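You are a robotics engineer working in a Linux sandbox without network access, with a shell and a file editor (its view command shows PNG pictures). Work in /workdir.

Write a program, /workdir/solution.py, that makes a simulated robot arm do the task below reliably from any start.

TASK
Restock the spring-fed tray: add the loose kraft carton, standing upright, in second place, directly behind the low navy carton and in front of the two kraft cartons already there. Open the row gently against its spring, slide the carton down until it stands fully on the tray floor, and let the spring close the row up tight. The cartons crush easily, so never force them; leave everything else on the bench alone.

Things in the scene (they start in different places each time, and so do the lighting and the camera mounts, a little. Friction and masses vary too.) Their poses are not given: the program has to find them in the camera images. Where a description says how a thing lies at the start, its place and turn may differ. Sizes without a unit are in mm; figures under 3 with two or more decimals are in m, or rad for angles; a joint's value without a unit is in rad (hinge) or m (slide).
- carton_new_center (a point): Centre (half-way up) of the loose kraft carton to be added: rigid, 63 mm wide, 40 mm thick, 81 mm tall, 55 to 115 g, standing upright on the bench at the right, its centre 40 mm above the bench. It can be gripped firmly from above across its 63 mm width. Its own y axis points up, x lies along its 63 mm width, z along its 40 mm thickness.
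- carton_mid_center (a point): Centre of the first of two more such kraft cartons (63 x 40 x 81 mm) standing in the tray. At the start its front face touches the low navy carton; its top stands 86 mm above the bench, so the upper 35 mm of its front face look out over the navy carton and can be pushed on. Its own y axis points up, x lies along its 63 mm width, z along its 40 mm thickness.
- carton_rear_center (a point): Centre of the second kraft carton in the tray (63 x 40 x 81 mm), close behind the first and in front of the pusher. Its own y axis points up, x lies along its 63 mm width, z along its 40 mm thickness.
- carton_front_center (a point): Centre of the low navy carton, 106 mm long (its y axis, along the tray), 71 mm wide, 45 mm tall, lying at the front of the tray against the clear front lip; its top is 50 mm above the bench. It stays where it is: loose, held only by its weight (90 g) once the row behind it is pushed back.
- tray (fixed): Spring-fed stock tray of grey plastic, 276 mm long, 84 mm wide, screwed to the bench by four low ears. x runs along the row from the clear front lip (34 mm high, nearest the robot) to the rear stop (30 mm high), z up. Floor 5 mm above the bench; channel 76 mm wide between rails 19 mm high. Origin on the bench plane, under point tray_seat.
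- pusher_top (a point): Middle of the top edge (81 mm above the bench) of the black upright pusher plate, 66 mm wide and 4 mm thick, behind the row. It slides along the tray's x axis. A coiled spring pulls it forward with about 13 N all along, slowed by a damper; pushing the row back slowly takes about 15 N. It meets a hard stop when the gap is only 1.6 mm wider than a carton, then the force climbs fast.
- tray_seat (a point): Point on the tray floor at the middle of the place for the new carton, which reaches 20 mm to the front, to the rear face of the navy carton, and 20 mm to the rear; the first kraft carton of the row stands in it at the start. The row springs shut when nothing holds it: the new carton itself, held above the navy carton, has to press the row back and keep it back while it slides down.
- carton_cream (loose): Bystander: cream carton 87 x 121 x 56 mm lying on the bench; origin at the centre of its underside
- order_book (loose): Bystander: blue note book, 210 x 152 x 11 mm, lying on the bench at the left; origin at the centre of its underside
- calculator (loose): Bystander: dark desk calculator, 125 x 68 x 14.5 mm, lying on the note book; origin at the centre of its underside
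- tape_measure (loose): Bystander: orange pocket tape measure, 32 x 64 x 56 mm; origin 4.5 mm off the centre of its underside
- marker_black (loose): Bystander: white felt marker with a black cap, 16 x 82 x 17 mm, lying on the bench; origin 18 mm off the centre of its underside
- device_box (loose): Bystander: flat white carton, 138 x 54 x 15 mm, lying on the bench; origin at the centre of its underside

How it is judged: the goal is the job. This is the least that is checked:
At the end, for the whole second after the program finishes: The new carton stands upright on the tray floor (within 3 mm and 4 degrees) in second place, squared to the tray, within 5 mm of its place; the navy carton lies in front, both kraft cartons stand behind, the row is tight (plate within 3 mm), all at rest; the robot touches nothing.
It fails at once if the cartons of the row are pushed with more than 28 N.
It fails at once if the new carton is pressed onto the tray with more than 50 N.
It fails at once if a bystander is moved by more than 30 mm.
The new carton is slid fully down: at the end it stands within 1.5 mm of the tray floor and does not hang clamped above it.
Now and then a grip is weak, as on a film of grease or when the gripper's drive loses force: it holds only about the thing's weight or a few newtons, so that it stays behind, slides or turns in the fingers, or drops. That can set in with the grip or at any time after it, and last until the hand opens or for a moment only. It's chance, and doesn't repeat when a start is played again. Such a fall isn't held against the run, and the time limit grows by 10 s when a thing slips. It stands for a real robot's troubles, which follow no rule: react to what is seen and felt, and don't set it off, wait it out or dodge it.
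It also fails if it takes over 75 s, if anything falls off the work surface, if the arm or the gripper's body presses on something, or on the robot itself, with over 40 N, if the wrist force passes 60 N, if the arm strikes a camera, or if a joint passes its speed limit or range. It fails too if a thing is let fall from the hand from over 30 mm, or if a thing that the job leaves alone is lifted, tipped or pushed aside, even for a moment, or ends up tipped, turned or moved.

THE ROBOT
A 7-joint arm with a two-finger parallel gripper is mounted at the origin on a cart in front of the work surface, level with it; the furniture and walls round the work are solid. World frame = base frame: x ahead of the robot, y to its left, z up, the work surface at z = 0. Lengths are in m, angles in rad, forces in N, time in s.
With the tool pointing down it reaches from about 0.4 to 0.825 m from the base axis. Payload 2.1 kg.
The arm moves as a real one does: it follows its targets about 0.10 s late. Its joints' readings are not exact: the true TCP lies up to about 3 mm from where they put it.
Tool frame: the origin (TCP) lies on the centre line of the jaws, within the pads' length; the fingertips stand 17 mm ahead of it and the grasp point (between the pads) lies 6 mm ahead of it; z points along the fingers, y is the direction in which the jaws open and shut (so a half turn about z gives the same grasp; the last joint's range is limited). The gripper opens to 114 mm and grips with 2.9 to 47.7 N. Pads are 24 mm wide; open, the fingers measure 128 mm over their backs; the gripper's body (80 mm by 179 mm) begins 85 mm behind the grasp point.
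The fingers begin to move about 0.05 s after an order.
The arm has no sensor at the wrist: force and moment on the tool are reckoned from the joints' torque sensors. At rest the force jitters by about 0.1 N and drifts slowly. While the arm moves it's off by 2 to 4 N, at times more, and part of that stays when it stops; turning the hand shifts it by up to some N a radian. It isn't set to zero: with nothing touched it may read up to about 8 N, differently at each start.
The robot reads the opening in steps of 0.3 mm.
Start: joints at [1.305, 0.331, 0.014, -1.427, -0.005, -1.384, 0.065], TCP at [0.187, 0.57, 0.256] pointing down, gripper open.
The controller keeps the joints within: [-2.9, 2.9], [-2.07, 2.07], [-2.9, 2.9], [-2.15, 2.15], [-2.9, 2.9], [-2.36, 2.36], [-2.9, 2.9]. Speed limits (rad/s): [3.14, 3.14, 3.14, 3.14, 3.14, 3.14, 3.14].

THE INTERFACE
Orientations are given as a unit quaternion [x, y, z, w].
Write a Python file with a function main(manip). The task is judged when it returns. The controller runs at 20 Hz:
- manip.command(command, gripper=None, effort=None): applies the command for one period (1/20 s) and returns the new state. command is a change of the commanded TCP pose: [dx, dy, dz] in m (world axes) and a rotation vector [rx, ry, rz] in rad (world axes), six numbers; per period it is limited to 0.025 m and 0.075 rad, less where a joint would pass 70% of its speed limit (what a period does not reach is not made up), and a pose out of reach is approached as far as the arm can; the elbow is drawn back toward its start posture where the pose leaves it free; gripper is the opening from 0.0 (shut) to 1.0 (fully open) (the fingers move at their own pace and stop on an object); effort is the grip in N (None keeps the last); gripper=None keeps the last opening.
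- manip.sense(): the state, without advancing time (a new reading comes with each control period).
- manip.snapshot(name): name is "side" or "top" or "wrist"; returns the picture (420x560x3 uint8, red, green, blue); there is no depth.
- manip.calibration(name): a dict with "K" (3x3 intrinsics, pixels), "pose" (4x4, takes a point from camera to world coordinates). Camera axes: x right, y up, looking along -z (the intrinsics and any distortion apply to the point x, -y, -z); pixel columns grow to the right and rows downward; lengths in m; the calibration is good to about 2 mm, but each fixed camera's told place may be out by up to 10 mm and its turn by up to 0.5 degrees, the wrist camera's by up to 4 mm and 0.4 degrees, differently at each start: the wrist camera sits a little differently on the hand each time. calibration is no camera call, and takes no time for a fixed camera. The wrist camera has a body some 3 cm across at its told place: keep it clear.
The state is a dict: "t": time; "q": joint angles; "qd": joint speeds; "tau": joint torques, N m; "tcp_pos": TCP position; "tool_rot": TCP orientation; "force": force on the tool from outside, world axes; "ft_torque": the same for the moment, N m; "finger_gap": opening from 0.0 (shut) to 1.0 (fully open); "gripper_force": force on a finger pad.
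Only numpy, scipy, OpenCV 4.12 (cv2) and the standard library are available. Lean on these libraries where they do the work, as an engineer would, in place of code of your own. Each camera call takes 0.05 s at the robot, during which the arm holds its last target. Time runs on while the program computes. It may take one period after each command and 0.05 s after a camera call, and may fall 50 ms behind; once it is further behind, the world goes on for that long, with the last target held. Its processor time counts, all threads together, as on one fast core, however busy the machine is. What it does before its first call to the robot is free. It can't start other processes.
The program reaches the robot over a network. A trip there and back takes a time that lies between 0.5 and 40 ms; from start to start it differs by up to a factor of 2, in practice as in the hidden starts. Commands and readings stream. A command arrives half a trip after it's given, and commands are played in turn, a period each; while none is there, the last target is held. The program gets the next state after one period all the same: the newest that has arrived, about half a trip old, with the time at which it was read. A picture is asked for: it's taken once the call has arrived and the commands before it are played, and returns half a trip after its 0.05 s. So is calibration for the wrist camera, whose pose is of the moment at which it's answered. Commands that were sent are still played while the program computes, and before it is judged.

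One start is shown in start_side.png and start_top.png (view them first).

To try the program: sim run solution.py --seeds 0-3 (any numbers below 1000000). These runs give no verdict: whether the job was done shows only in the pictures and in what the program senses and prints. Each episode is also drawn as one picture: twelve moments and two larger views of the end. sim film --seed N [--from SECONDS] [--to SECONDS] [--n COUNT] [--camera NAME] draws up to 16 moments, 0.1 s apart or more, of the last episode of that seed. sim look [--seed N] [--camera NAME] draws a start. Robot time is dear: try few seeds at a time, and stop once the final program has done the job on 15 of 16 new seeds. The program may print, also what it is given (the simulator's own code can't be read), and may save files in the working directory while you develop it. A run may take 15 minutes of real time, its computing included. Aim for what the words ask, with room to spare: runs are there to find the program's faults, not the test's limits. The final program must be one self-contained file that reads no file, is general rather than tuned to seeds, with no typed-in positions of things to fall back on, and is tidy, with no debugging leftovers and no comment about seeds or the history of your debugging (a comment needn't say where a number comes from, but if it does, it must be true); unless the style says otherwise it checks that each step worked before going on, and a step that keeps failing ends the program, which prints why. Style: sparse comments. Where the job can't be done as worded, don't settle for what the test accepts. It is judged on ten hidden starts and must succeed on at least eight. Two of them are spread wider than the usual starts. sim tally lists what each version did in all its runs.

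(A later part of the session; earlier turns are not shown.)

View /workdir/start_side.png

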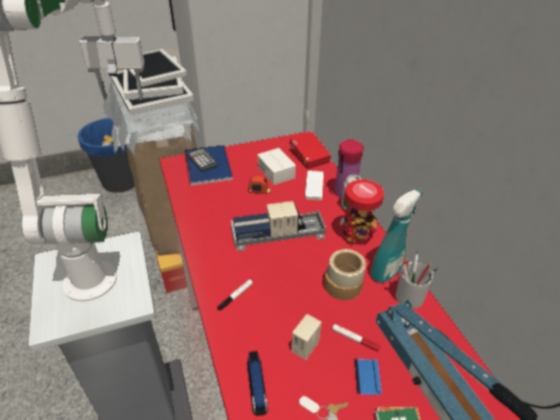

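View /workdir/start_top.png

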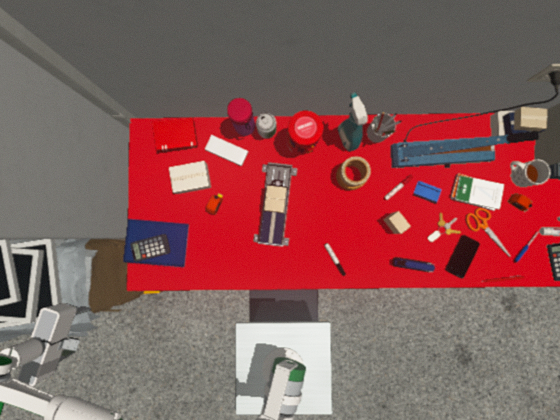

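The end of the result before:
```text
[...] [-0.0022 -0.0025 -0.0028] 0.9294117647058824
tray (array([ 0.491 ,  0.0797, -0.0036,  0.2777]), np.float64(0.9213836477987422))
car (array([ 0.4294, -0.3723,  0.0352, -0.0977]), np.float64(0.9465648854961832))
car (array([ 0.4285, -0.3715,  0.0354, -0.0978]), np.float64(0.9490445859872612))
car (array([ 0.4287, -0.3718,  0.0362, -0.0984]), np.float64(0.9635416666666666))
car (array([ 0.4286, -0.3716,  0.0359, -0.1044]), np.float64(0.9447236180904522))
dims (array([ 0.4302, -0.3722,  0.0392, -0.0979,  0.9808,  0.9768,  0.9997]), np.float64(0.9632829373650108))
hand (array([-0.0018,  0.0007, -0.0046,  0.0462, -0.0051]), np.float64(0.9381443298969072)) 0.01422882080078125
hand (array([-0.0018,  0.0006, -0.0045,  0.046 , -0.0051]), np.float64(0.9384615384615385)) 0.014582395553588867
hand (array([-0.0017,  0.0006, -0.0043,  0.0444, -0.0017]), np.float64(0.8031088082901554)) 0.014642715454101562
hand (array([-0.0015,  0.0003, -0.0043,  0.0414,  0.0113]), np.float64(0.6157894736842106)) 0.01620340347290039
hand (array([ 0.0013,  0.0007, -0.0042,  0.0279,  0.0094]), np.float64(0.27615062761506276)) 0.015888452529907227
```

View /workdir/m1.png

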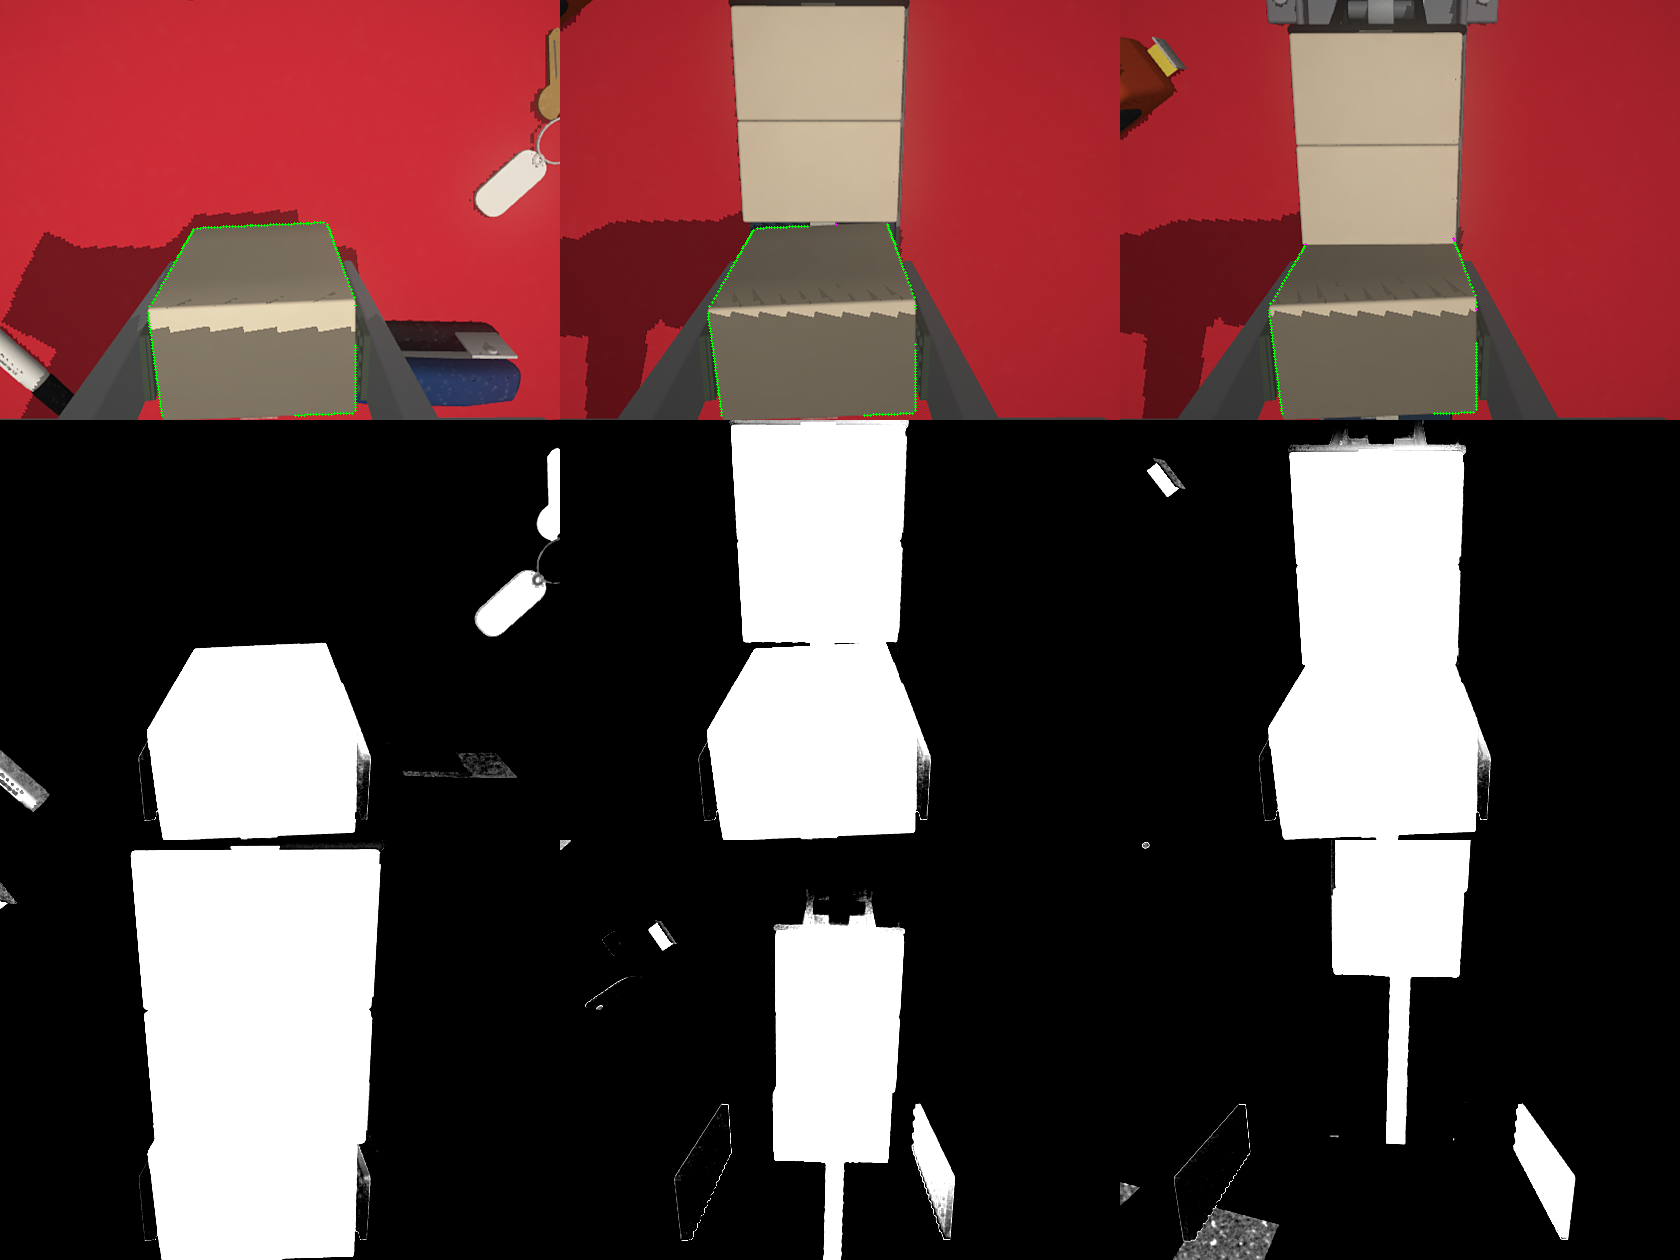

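```bash
cd /workdir; cat > solution.py <<'E'
"""Restock a spring-fed tray: press the row back with the new carton and slide it down in second place.

Frames have z up. Tray: origin on the bench under the seat, x along the row. Hand: at the TCP, jaws along y,
camera toward +x. Carton: at its centre, thickness along x, width along y.
"""
import itertools

import cv2
import numpy as np
from numpy.linalg import inv, norm
from scipy.optimize import least_squares
from scipy.spatial.transform import Rotation

DT = 0.05
THICK, WIDE, TALL = 0.040, 0.063, 0.081
OUTLINE = np.array([0.0392, 0.0616, 0.0805])  # a carton as the wrist camera sees it
CORNERS = np.array(list(itertools.product((-0.5, 0.5), repeat=3))) * OUTLINE
FLOOR, RAIL_TOP, NAVY_TOP, ROW_TOP = 0.005, 0.019, 0.050, 0.086
TRAY_HALF, NAVY_LENGTH, SPARE_TRAVEL = 0.042, 0.106, 0.0016
TIP, PAD_HALF, FULL_GAP = 0.017, 0.012, 0.114

GRIP_FORCE = 40.0
CLEAR_GAP = (WIDE + 0.015) / FULL_GAP
GRASP = (-0.003, 0.0, 0.022 + TIP - TALL / 2)  # deep, so that the row's push has little leverage
CARRY_Z = NAVY_TOP + 0.008
READY_X = -THICK - 0.012
VIEW_Z = 0.20
PUSH_LIMIT = 21.0
ATTEMPTS = 4


class Failure(Exception):
    """The job cannot go on."""


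class Setback(Exception):
    """The carton has to be let go and gripped anew."""


# Geometry

def pose(xyz=(0, 0, 0), yaw=0.0, pitch=0.0, roll=0.0):
    T = np.eye(4)
    T[:3, :3] = Rotation.from_euler("ZYX", (yaw, pitch, roll)).as_matrix()
    T[:3, 3] = xyz
    return T


def yaw_of(T):
    return np.arctan2(T[1, 0], T[0, 0])


def apply(T, points):
    return np.asarray(points) @ T[:3, :3].T + T[:3, 3]


def difference(A, B):
    return np.r_[A[:3, 3] - B[:3, 3], Rotation.from_matrix(A[:3, :3] @ B[:3, :3].T).as_rotvec()]


def shifted(T, change):
    out = pose(T[:3, 3] + change[:3])
    out[:3, :3] = Rotation.from_rotvec(change[3:]).as_matrix() @ T[:3, :3]
    return out


def at_height(T, z):
    return pose((0, 0, z - T[2, 3])) @ T


# Vision

def ramp(x, zero, one):
    return np.clip((x - zero) / (one - zero), 0, 1)


def not_bench(rgb):
    return ramp(rgb[..., 1] / rgb[..., 0], 0.35, 0.65)


def kraft(rgb):
    r, g, b = np.moveaxis(rgb, -1, 0)
    tan = ramp(g / r, 0.45, 0.7) * ramp(g / r, 1.08, 1.02) * ramp((g - b) / g, 0.03, 0.08) * ramp(r, 40, 55)
    return np.maximum(tan, ramp(g, 190, 220))


def pale(rgb):
    return ramp(rgb[..., :2].min(-1), 60, 190)


def navy(rgb):
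    return ramp(rgb[..., 2] - rgb[..., 0], 0, 15) * ramp(rgb[..., 1], 125, 105)


class View:
    def __init__(self, image, K, camera):
        self.rgb = cv2.GaussianBlur(image.astype(np.float32) + 1, (3, 3), 0.6)
        self.K, self.camera = K, camera

    def project(self, points):
        p = (points - self.camera[:3, 3]) @ self.camera[:3, :3]
        return p[..., :2] / p[..., 2:] * (-self.K[0, 0], self.K[1, 1]) + self.K[:2, 2]

    def sees(self, uv):
        return np.all((uv > 4) & (uv < np.array(self.rgb.shape[1::-1]) - 5), axis=-1)

    def sample(self, uv):
        return cv2.remap(self.rgb, uv.astype(np.float32), None, cv2.INTER_LINEAR, borderMode=cv2.BORDER_REPLICATE)


class Plan:
    """A view resampled on a level grid at height z."""
    STEP = 0.002

    def __init__(self, view, z, low, high):
        self.low = np.asarray(low)
        x, y = np.meshgrid(*(np.arange(a, b, self.STEP) for a, b in zip(low, high)), indexing="ij")
        self.points = np.dstack([x, y, np.full_like(x, z)])
        self.uv = view.project(self.points)
        self.rgb = view.sample(self.uv)

    def match(self, boxes, yaws, allowed=True):
        """Best (x, y, yaw) for a pattern of (mask, x offset, half length, half width, weight of the surround)."""
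        n = int(max(abs(dx) + max(a, b) * 1.3 + 0.015 for _, dx, a, b, _ in boxes) / self.STEP)
        i, j = np.mgrid[-n:n + 1, -n:n + 1] * self.STEP
        best = (-np.inf, None)
        for yaw in yaws:
            u, v = i * np.cos(yaw) + j * np.sin(yaw), j * np.cos(yaw) - i * np.sin(yaw)
            score = 0
            for mask, dx, a, b, surround in boxes:
                outside = np.maximum(abs(u - dx) - a, abs(v) - b)
                inner, ring = outside < 0, (outside >= 0) & (outside < 0.01)
                kernel = (inner / inner.sum() - surround * ring / ring.sum()).astype(np.float32)
                score = score + cv2.filter2D(mask.astype(np.float32), -1, kernel, borderType=cv2.BORDER_CONSTANT)
            score = np.where(allowed, score, -1)
            peak = np.unravel_index(score.argmax(), score.shape)
            if score[peak] > best[0]:
                best = score[peak], np.r_[self.points[peak][:2], yaw]
        return best

    def match_carton(self, mask, allowed=True):
        return self.match([(mask, 0, THICK / 2, WIDE / 2, 1)], np.radians(np.arange(-90, 90, 7.5)), allowed)


def find_edge(view, mask, uv, normal, reach):
    """Offsets along the outward normal at which the mask falls off; NaN where it does not."""
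    steps = np.arange(-reach - 3, reach + 4)
    rgb = view.sample(uv[:, None] + steps[:, None] * normal)
    fall = np.lib.stride_tricks.sliding_window_view(mask(rgb), 7, axis=1) @ (0.3, 0.4, 0.3, 0, -0.3, -0.4, -0.3)
    best = np.argmax(fall - 0.2 * abs(steps[3:-3]) / reach, axis=1)
    rows = np.arange(len(uv))
    colours = rgb[rows[:, None], best[:, None] + np.arange(7)]
    colours = colours - colours[:, -1:]
    share = (colours * colours[:, :1]).sum(-1) / ((colours[:, :1] ** 2).sum(-1) + 1)
    return np.where(fall[rows, best] > 0.6, steps[best + 3] + np.clip(share, 0, 1).sum(-1) - 3.5, np.nan)


def fit_edges(view, edges, place, start, spread, reaches=(24, 12, 6, 3)):
    """Fit place(parameters) to the picture; gives the parameters and the share of edge points that agree.

    edges(view, T) lists (mask, end, end, a point on the inner side) in the model's frame.
    """
    start, spread = np.asarray(start, float), np.asarray(spread)
    x = np.zeros(len(start))
    for reach in reaches:
        T, found = place(start + x * spread), []
        for mask, a, b, inside in edges(view, T):
            ua, ub, ui = view.project(apply(T, [a, b, inside]))
            points = np.linspace(a, b, int(norm(ub - ua) / 3) + 2)[1:-1]
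            uv = view.project(apply(T, points))
            seen = view.sees(uv)
            if seen.any():
                normal = (ub - ua)[::-1] * (1, -1) / norm(ub - ua)
                normal *= np.sign(normal @ (ua - ui))
                level = uv[seen] @ normal + find_edge(view, mask, uv[seen], normal, reach)
                found.append(np.c_[points[seen], np.tile(normal, (seen.sum(), 1)), level])
        if not found:
            return start, 0.0
        found = np.vstack(found)
        hits = found[np.isfinite(found[:, 5])]

        def misfit(x):
            uv = view.project(apply(place(start + x * spread), hits[:, :3]))
            return np.r_[(uv * hits[:, 3:5]).sum(1) - hits[:, 5], x]

        x = least_squares(misfit, x, loss="cauchy", f_scale=reach / 3, max_nfev=8, xtol=1e-3, ftol=1e-3).x
    return start + x * spread, np.sum(abs(misfit(x)[:len(hits)]) < 1.5) / len(found)


def carton_edges(view, T):
    hull = cv2.convexHull(view.project(apply(T, CORNERS)).astype(np.float32), returnPoints=False).ravel()
    return [(kraft, CORNERS[i], CORNERS[j], (0, 0, 0)) for i, j in zip(hull, np.roll(hull, 1))]


def lid_edges(view, T):
    """The edges of a carton's top that stay distinct when it stands against the row."""
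    x, y, z = OUTLINE / 2
    ends = [(x, -y, z), (-x, -y, z), (-x, y, z), (x, y, z)]
    return [(kraft, a, b, (0, 0, z)) for a, b in zip(ends, ends[1:])]


def tray_edges(view, T):
    x = -OUTLINE[0] / 2
    edges = [(kraft, (x, -0.028, ROW_TOP), (x, 0.028, ROW_TOP), (0, 0, ROW_TOP))]
    for y in (-TRAY_HALF, TRAY_HALF):
        edges.append((not_bench, (-0.10, y, RAIL_TOP), (0.115, y, RAIL_TOP), (0, 0, RAIL_TOP)))
    return edges


def finger_edges(view, T):
    edges = []
    for y in (-FULL_GAP / 2, FULL_GAP / 2):
        corner, inside = (-PAD_HALF, y, -TIP), (0, y, 0)
        edges += [(not_bench, corner, end, inside) for end in ((PAD_HALF, y, -TIP), (-PAD_HALF, y, 0.03))]
    return edges


def row_end(view, tray):
    """Tray x at which the cartons' tops end at the black pusher."""
    x = np.arange(0.03, 0.118, 0.0005)
    points = np.stack(np.broadcast_arrays(x, np.array([[-0.022], [-0.016], [0.016], [0.022]]), ROW_TOP), -1)
    rgb = view.sample(view.project(apply(tray, points)))
    tops = np.median(kraft(rgb) * ramp(rgb[..., 1], 60, 80), axis=0) > 0.5
    return x[np.argmax(np.cumsum(tops - 0.5))]


# Motion

class Arm:
    """Steers the hand. The arm is soft, so a trim integrates away what it falls short of its goal."""

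    def __init__(self, manip):
        self.manip = manip
        self.state = manip.sense()
        self.goal = self.sent = self.hand
        self.trim = np.zeros(6)

    @property
    def hand(self):
        T = pose(self.state["tcp_pos"])
        T[:3, :3] = Rotation.from_quat(self.state["tool_rot"]).as_matrix() * (1, -1, -1)
        return T

    @property
    def force(self):
        return np.array(self.state["force"])

    @property
    def gap(self):
        return self.state["finger_gap"] * FULL_GAP

    def step(self, goal=None, **grip):
        if goal is not None:
            self.goal = goal
        target = shifted(self.goal, self.trim)
        self.state = self.manip.command(difference(target, self.sent), **grip)
        self.sent = target

    def wait(self, seconds, **grip):
        for _ in range(round(seconds / DT)):
            self.step(**grip)

    def move(self, *goals, speed=0.35, watch=None, **grip):
        """Pass smoothly through the goals; stops early and gives True if watch() does."""
        start = self.goal
        way = np.array([np.zeros(6)] + [difference(goal, start) for goal in goals])
        legs = np.diff(way, axis=0)
        times = np.r_[0, np.cumsum(np.maximum(norm(legs[:, :3], axis=1) / speed, norm(legs[:, 3:], axis=1) / 1.1))]
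        ease = np.hanning(11)[1:-1]
        ticks = np.arange(1 - len(ease), times[-1] / DT + len(ease)) * DT
        path = [np.convolve(np.interp(ticks, times, axis), ease / ease.sum(), "valid") for axis in way.T]
        for change in np.transpose(path):
            self.step(shifted(start, change), **grip)
            if watch and watch():
                return True
        return False

    def settle(self, watch=None):
        self.wait(0.15)
        for tick in range(20):
            error = difference(self.goal, self.hand)
            if tick > 2 and norm(error[:3]) < 0.0007 and norm(error[3:]) < 0.002:
                break
            self.trim += 0.2 * error
            self.step()
            if watch:
                watch()


class Job:
    def __init__(self, manip):
        self.manip, self.arm = manip, Arm(manip)
        wrist = manip.calibration("wrist")
        self.K, self.eye = wrist["K"], inv(self.arm.hand) @ wrist["pose"]
        self.tray = None
        self.clearance = None
        self.held = None
        self.rest = None
        self.last_check = 0.0
        self.free_force = self.free_trim = None

    def run(self):
        near = self.survey()
        for _ in range(ATTEMPTS):
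            try:
                self.grip(self.find_carton(near))
                if not self.in_slot():
                    self.carry()
                self.insert()
                self.release()
                self.inspect()
                return
            except Setback as why:
                print(f"{self.arm.state['t']:.1f} s: {why}")
                near = self.let_go()
        raise Failure(f"the carton was not seated in {ATTEMPTS} attempts")

    # Looking

    def look(self):
        image = self.manip.snapshot("wrist")
        self.arm.step()
        return View(image, self.K, self.arm.hand @ self.eye)

    def look_from(self, hand):
        self.arm.move(hand, gripper=1.0)
        self.arm.wait(0.35)
        return self.look()

    def survey(self):
        """Locate the tray, map the bench, and give the rough pose of the loose carton."""
        calibration = self.manip.calibration("top")
        top = View(self.manip.snapshot("top"), calibration["K"], calibration["pose"])
        reach = (0.28, -0.60), (0.76, 0.36)
        plan = Plan(top, ROW_TOP, *reach)
        score, row = plan.match([(pale(plan.rgb), THICK / 2, THICK, WIDE / 2, 1),
                                 (navy(plan.rgb), -(THICK + NAVY_LENGTH) / 2, 0.05, 0.034, 0)],
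                                np.radians(np.arange(-45, 46, 5)))
        if score < 0.7:
            raise Failure("the tray is not in the top picture")
        rough = pose((*row[:2], 0), row[2])
        score, spot = plan.match_carton(pale(plan.rgb), apply(inv(rough), plan.points)[..., 1] < -0.08)
        if score < 0.4:
            raise Failure("the loose carton is not in the top picture")

        self.find_tray(rough)
        carton = pose((*spot[:2], TALL / 2), spot[2])
        self.map_bench(Plan(top, 0.01, *reach), top, carton, self.tray[:2, 3] - row[:2])
        return pose(self.tray[:3, 3] - rough[:3, 3]) @ carton

    def find_tray(self, guess):
        told_eye = self.eye
        for _ in range(3):
            view = self.look_from(at_height(guess, VIEW_Z))
            view.camera = told_eye
            offset, agreed = fit_edges(view, finger_edges, pose, np.zeros(3), np.full(3, 0.004), (14, 8, 4, 3))
            if agreed > 0.3:
                self.eye = pose(-offset) @ told_eye
            view.camera = self.arm.hand @ self.eye
            p, agreed = fit_edges(view, tray_edges, lambda p: pose(p[:3], p[3]), [*guess[:3, 3], yaw_of(guess)],
                                  (0.02, 0.02, 0.001, 0.1), (40, 24, 12, 6, 3))
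            guess = pose((*p[:2], 0), p[3])
            if agreed > 0.6 and abs(row_end(view, guess) - 1.5 * THICK) < 0.005:
                self.tray = guess
                return
        raise Failure("the wrist camera cannot make out the tray and its row")

    def map_bench(self, plan, top, carton, offset):
        own = cv2.convexHull(top.project(apply(carton, CORNERS * 1.3)).astype(np.int32))
        top.rgb = cv2.fillConvexPoly(top.rgb.copy(), own, (255, 1, 1))
        free = not_bench(top.sample(plan.uv)) < 0.5
        distance = cv2.distanceTransform(free.astype(np.uint8), cv2.DIST_L2, 5) * plan.STEP

        def clearance(xy):
            cells = np.clip(((xy - offset - plan.low) / plan.STEP).astype(int), 0, np.array(free.shape) - 1)
            return distance[cells[..., 0], cells[..., 1]]

        self.clearance = clearance

    def find_carton(self, near):
        """Pose of the new carton, standing in the tray or on the bench around the given pose."""
        if abs(apply(inv(self.tray), near[:3, 3])[1]) < TRAY_HALF + WIDE / 2:
            carton = self.find_in_tray()
            if carton is not None:
                return carton
        for _ in range(3):
            near = self.handy(near)
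            view = self.look_from(at_height(near, VIEW_Z - 0.03) @ pose((-0.02, 0, 0)))
            plan = Plan(view, TALL, near[:2, 3] - 0.14, near[:2, 3] + 0.14)
            on_bench = abs(apply(inv(self.tray), plan.points)[..., 1]) > TRAY_HALF + THICK / 2 - 0.005
            _, spot = plan.match_carton(kraft(plan.rgb) * view.sees(plan.uv), on_bench)
            p, agreed = fit_edges(view, carton_edges, lambda p: pose(p[:3], p[3]), [*spot[:2], TALL / 2, spot[2]],
                                  (0.01, 0.01, 0.004, 0.2))
            near = pose((*p[:2], TALL / 2), p[3])
            if agreed > 0.7 and abs(p[2] - TALL / 2) < 0.008:
                return self.handy(near)
        raise Failure("no upright carton to be seen on the bench")

    def find_in_tray(self):
        view = self.look_from(at_height(self.tray, VIEW_Z))
        slotted = row_end(view, self.tray) > 2.5 * THICK - 0.005
        if slotted:
            starts = [(0, z) for z in np.linspace(FLOOR, NAVY_TOP, 4)]
        else:
            starts = [(x, NAVY_TOP) for x in np.arange(-NAVY_LENGTH, -THICK + 0.005, 0.011)]
        fits = [fit_edges(view, lid_edges, lambda p: self.tray @ pose(p[:3], p[3]), [x, 0, z + TALL / 2, 0],
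                          (0.0002, 0.005, 0.02, 0.02) if slotted else (0.02, 0.01, 0.001, 0.2)) for x, z in starts]
        p, agreed = max(fits, key=lambda fit: fit[1])
        if agreed > 0.65:
            return self.tray @ pose((*p[:2], p[2] if slotted else NAVY_TOP + TALL / 2), p[3])
        if slotted:
            raise Failure("the carton sits askew in the row")
        return None

    def handy(self, carton):
        """The carton's pose or its half turn, whichever asks less of the wrist."""
        middle = (np.arctan2(carton[1, 3], carton[0, 3]) + yaw_of(self.tray)) / 2
        return carton if np.cos(yaw_of(carton) - middle) > 0 else carton @ pose(yaw=np.pi)

    # Holding

    def carton(self):
        """Tray x, y and height of the underside of the held carton."""
        return apply(inv(self.tray) @ self.arm.hand @ self.held, (0, 0, -TALL / 2))

    def in_slot(self):
        x, y, z = self.carton()
        return abs(x) < 0.01 and abs(y) < 0.02 and z < NAVY_TOP - 0.002

    def hand_for(self, x, z, y=0.0):
        return self.tray @ pose((x, y, z + TALL / 2)) @ inv(self.held)

    def in_hand(self, edges, start):
        view = View(self.manip.snapshot("wrist"), self.K, self.eye)
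        self.last_check = self.arm.state["t"]
        return fit_edges(view, edges, lambda p: pose(p[:3], p[3], p[4]), start,
                         (0.004, 0.002, 0.004, 0.03, 0.01), (14, 6, 3))

    def grip(self, carton):
        arm = self.arm
        self.held, self.rest = None, carton
        hand = carton @ pose(GRASP)
        arm.move(at_height(hand, carton[2, 3] + TALL / 2 + TIP + 0.012), speed=0.2, gripper=CLEAR_GAP)
        arm.settle()
        free = arm.force
        if arm.move(hand, speed=0.07, watch=lambda: arm.force[2] - free[2] > 12):
            raise Setback("a finger met something on the way down")
        arm.settle()
        self.free_force, self.free_trim = arm.force, arm.trim.copy()
        arm.wait(0.5, gripper=0.0, effort=GRIP_FORCE)
        self.held = inv(arm.hand) @ carton
        self.feel_grip()

        pitch = np.arcsin(-self.held[2, 0])
        start = [*self.held[:3, 3], yaw_of(self.held), pitch]
        p, agreed = self.in_hand(lid_edges if self.in_slot() else carton_edges, start)
        if agreed < 0.4 or abs(p[0] + GRASP[0]) > 0.006 or abs(p[3]) > 0.03:
            raise Setback("the carton does not sit square in the fingers")
        self.held = pose((*p[:2], self.held[2, 3]), p[3], pitch)
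        self.seen, _ = self.in_hand(lid_edges, p)

    def feel_grip(self):
        if abs(self.arm.gap - WIDE) > 0.005:
            raise Setback("the carton is not between the fingers")
        if self.arm.state["gripper_force"] < GRIP_FORCE / 2:
            raise Setback("the grip is weak")

    def check_grip(self, every=0.4):
        self.feel_grip()
        if self.arm.state["t"] - self.last_check >= every:
            p, agreed = self.in_hand(lid_edges, self.seen)
            if agreed < 0.3 or norm(p[:3] - self.seen[:3]) > 0.0025:
                raise Setback("the carton slipped in the fingers")

    def carry(self):
        arm = self.arm
        ready = self.hand_for(READY_X, CARRY_Z)
        x, y, _ = self.carton()
        arm.move(at_height(arm.goal, ready[2, 3]), speed=0.1, watch=lambda: self.check_grip(0.2))
        if abs(y) < TRAY_HALF:
            way = [pose(self.tray[:3, 0] * min(READY_X - x, 0)) @ arm.goal]
        else:
            way = self.route(self.hand_for(READY_X, CARRY_Z, np.sign(y) * 0.095))
        free = arm.force

        def watch():
            here = arm.hand @ self.held
            if abs(self.carton()[1]) < 0.07:
                self.rest = self.tray @ pose((READY_X, 0, NAVY_TOP + TALL / 2))
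            elif self.clearance(here[:2, 3]) > 0.045:
                self.rest = pose((*here[:2, 3], TALL / 2), yaw_of(here))
            if norm(arm.force - free) > 20:
                raise Setback("the carton met something on the way")
            self.check_grip()

        arm.move(*way, ready, speed=0.15, watch=watch)
        arm.settle(watch)
        self.free_force, self.free_trim = arm.force, arm.trim.copy()

    def route(self, gate):
        """Way to the gate beside the tray over the clearest bench; the hand turns only once it is under way."""
        start = self.arm.goal
        a, b = start[:2, 3], gate[:2, 3]

        def line(via):
            return np.vstack([np.linspace(a, via, 20, endpoint=False), np.linspace(via, b, 21)])

        def cost(via):
            points = line(via)
            crowding = np.maximum(0.06 - self.clearance(points[1:]), 0) / 0.01
            return norm(np.diff(points, axis=0), axis=1) @ (1 + crowding ** 2 + 100 * (norm(points[1:], axis=1) < 0.41))

        vias = [a + (b - a) * share + (dx, 0) for share in (0.2, 0.4, 0.6, 0.8) for dx in np.arange(-0.1, 0.11, 0.02)]
        points = line(min(vias, key=cost))
        run = np.r_[0, np.cumsum(norm(np.diff(points, axis=0), axis=1))]
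        turned = ramp(run, min(0.035, run[-1] / 2), run[-1])
        turn = difference(gate, start)[3:]
        return [shifted(start, np.r_[xy - a, 0, share * turn]) for xy, share in zip(points[1:], turned[1:])]

    # Working in the tray

    def load(self):
        """Force with which the carton pushes the row back, and force with which it presses down."""
        force = self.tray[:3, :3].T @ (self.arm.force - self.free_force)
        return -force[0], force[2]

    def press(self, x, z, hold_height=False):
        """One period toward a goal that leads the carton, while the trim keeps it centred and square."""
        arm, goal = self.arm, self.hand_for(x, z)
        error = difference(goal, arm.hand)
        across = self.tray[:3, 1]
        aside = error[:3] @ across
        arm.trim[:3] += 0.25 * (aside - np.clip(aside, -0.001, 0.001)) * across
        arm.trim[2] += 0.15 * error[2] * hold_height
        arm.trim[3:] += 0.2 * error[3:]
        arm.step(goal)

    def insert(self):
        x, _, z = self.carton()
        lead = self.open_row(x, z)
        self.slide_down(lead, z)

    def open_row(self, lead, z):
        """Push the row back until the pusher just touches its stop; gives the commanded x that holds it there."""
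        track, engaged = [], False
        while True:
            x, (push, _) = self.carton()[0], self.load()
            track.append((lead, x))
            before = [old_x for old_lead, old_x in track if old_lead < lead - 0.0025]
            if engaged and x > SPARE_TRAVEL - 0.004 and x - before[-1] < 0.0005:
                return lead
            if push > PUSH_LIMIT or lead > 0.045:
                raise Setback("the row does not give way")
            if x > SPARE_TRAVEL + 0.005 or push < 5 and (engaged or x > max(track[0][1], -THICK) + 0.007):
                raise Setback("the carton does not hold the row back")
            engaged = engaged or push > 10 and bool(before)
            lead += 0.0003 if engaged and x > SPARE_TRAVEL - 0.005 else 0.0009
            self.press(lead, z, hold_height=True)
            self.check_grip(0.6)

    def slide_down(self, lead, z_lead):
        stop, hold = self.carton()[0], self.load()[0]
        sliding = []
        while True:
            (x, _, z), (push, down) = self.carton(), self.load()
            near_floor = z < FLOOR + 0.005
            if near_floor and down > np.median(sliding[-10:] or [0.7 * hold]) + 6:
                break
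            if down > 24 or push > PUSH_LIMIT + 2:
                raise Setback("the carton is stuck above the floor")
            if z < FLOOR - 0.005 or push < 5:
                raise Setback("the carton does not follow the hand")
            if not near_floor:
                sliding.append(down)
            slack = stop - x - 0.0003
            lead += 0.3 * slack if slack > 0 else -0.00015 * max(push - hold, 0)
            z_lead -= 0.0009 if FLOOR + 0.007 < z < NAVY_TOP - 0.005 else 0.0004
            self.press(lead, z_lead)
            self.check_grip(0.6)
        self.check_grip(0)

    def unload(self, hand):
        """Take the strain out of the arm, so that it does not spring when the fingers open."""
        arm = self.arm
        arm.goal, arm.trim = shifted(arm.sent, -self.free_trim), self.free_trim.copy()
        arm.move(hand, speed=0.025)
        arm.wait(0.2)

    def release(self):
        self.unload(pose(-SPARE_TRAVEL * self.tray[:3, 0] - (0, 0, 0.0005)) @ self.arm.hand)
        self.withdraw()

    def withdraw(self):
        arm = self.arm
        arm.wait(0.4, gripper=max(CLEAR_GAP, arm.state["finger_gap"]))
        self.held = None
        arm.move(at_height(arm.goal, VIEW_Z - 0.03), speed=0.15)

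    def inspect(self):
        view = self.look_from(at_height(self.tray, VIEW_Z))
        p, agreed = fit_edges(view, lid_edges, lambda p: self.tray @ pose(p[:3], p[3]), [0, 0, FLOOR + TALL / 2, 0],
                              (0.005, 0.005, 0.001, 0.05))
        if abs(row_end(view, self.tray) - 2.5 * THICK) > 0.003:
            raise Setback("the row is not three cartons long and tight")
        if agreed < 0.5 or norm(p[:2]) > 0.004 or abs(p[3]) > 0.05:
            raise Setback("the carton does not stand square in its place")

    def let_go(self):
        """Stand the carton down if it is still held, and clear the hand; gives the pose to look for it at."""
        arm = self.arm
        if self.held is not None:
            self.put_down()
        near = arm.hand @ inv(pose(GRASP))
        self.withdraw()
        return pose(near[:3, 3], yaw_of(near))

    def put_down(self):
        arm = self.arm
        x, y, _ = self.carton()
        if self.in_slot():
            self.unload(pose(-self.tray[:3, 0] * np.clip(x, 0, SPARE_TRAVEL)) @ arm.hand)
            return
        if abs(y) < 0.02 and x > READY_X + 0.003:
            self.unload(arm.hand)
            arm.move(self.hand_for(READY_X, CARRY_Z), speed=0.03, watch=lambda: self.load()[0] < 3)
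        elif abs(arm.gap - WIDE) < 0.005:
            arm.move(at_height(self.rest @ inv(self.held), arm.goal[2, 3]), speed=0.15)
        if abs(arm.gap - WIDE) < 0.005:
            free = arm.force
            if arm.move(at_height(arm.goal, (self.rest @ inv(self.held))[2, 3]), speed=0.03,
                        watch=lambda: arm.force[2] - free[2] > 6):
                self.unload(arm.hand)


def main(manip):
    try:
        Job(manip).run()
        print("the carton is seated and the row is closed")
    except Failure as why:
        print(f"stopped: {why}")
E
cat > dbg.py <<'E'

_fe=fit_edges
TR=[]
def fit_edges(view,edges,*a,**k):
    r=_fe(view,edges,*a,**k); TR.append(('fit',JOB[0].arm.state['t'],edges.__name__,r))
    if edges is not lid_edges or JOB[0].held is None: print('%.1f'%JOB[0].arm.state['t'],edges.__name__,r[0],round(r[1],2))
    return r
_re=row_end
def row_end(*a):
    r=_re(*a); print('row_end',round(r,4)); return r
JOB=[]
_init=Job.__init__
def _i(s,m): JOB.append(s); s.phase=''; _init(s,m)
Job.__init__=_i
def _wrap(n):
    f=getattr(Job,n)
    def g(s,*a,**k):
        s.phase=n; s.t0=s.arm.state['t']; TR.append(('phase',s.t0,n)); return f(s,*a,**k)
    setattr(Job,n,g)
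for _n in 'find_carton grip carry open_row slide_down release withdraw inspect let_go put_down'.split(): _wrap(_n)
_step=Arm.step
def _s(a,*x,**k):
    _step(a,*x,**k); j=JOB[0]
    if j.held is not None and j.free_force is not None:
        T=inv(j.tray)@a.hand@j.held; G=inv(j.tray)@a.sent@j.held
        TR.append(('s',a.state['t'],j.phase,j.carton(),G[:3,3]-[0,0,TALL/2],np.degrees(Rotation.from_matrix(T[:3,:3]).as_rotvec()),j.tray[:3,:3].T@(a.force-j.free_force),a.gap,a.state['gripper_force']))
Arm.step=_s
E
sed -i 's/_pk.dump((r.log,r.shots,r.cal),open(f,.wb.))/_pk.dump((r.log,r.shots,r.cal),open(f,"wb")); _pk.dump(TR,open(f.replace("r_","t_"),"wb")); print([(round(t[1],1),t[2]) for t in TR if t[0]=="phase"])/' rec.py
cat > tr.py <<'E'
import pickle,glob,sys,numpy as np,cv2
np.set_printoptions(precision=4,suppress=True,linewidth=200)
f=sorted(glob.glob('d/t_*'))[int(sys.argv[1])]
TR=pickle.load(open(f,'rb')); lo,hi=float(sys.argv[2]),float(sys.argv[3]); ev=int(sys.argv[4]) if len(sys.argv)>4 else 1
for i,t in enumerate(TR):
    if lo<=t[1]<=hi:
        if t[0]=='s':
            if i%ev==0: print('%.2f'%t[1],t[2][:6],np.round(t[3]*1e3,1),np.round(t[4]*1e3,1),np.round(t[5],2),np.round(t[6],1),'%.1f %.0f'%(t[7]*1e3,t[8]))
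        elif t[0]=='fit': print('   %.2f'%t[1],t[2],np.round(t[3][0]*1e3,1),round(t[3][1],2))
E
cat solution.py dbg.py rec.py > run1.py; sim run run1.py --seeds 1
```

```text
seed 1: ran (32.05 s, 0.38 s of it while the program computed)
  peaks (forces smoothed over 0.04 s; joint_speed as a share of its limit): {'wrist_N': 27.96, 'joint_speed': 0.24}
  printed:
    3.0 finger_edges [-0.0022  0.0025  0.0028] 0.93
    3.0 tray_edges [ 0.4917  0.0797 -0.0011  0.2781] 0.94
    row_end 0.061
    5.3 carton_edges [ 0.431  -0.3727  0.0408 -0.097 ] 1.0
    9.1 carton_edges [0.0026 0.0005 0.0011 0.002  0.0014] 0.9
    30.7 lid_edges [-0.0003  0.0006  0.0451 -0.002 ] 0.91
    row_end 0.0995
    the carton is seated and the row is closed
    /workdir/d/r_179921584660.pkl
    [(3.0, 'find_carton'), (5.3, 'grip'), (9.1, 'carry'), (15.3, 'open_row'), (20.4, 'slide_down'), (26.6, 'release'), (28.0, 'withdraw'), (29.7, 'inspect')]
seed 1 drawn, picture: /workdir/pics/film_5_1.png
1 run
```

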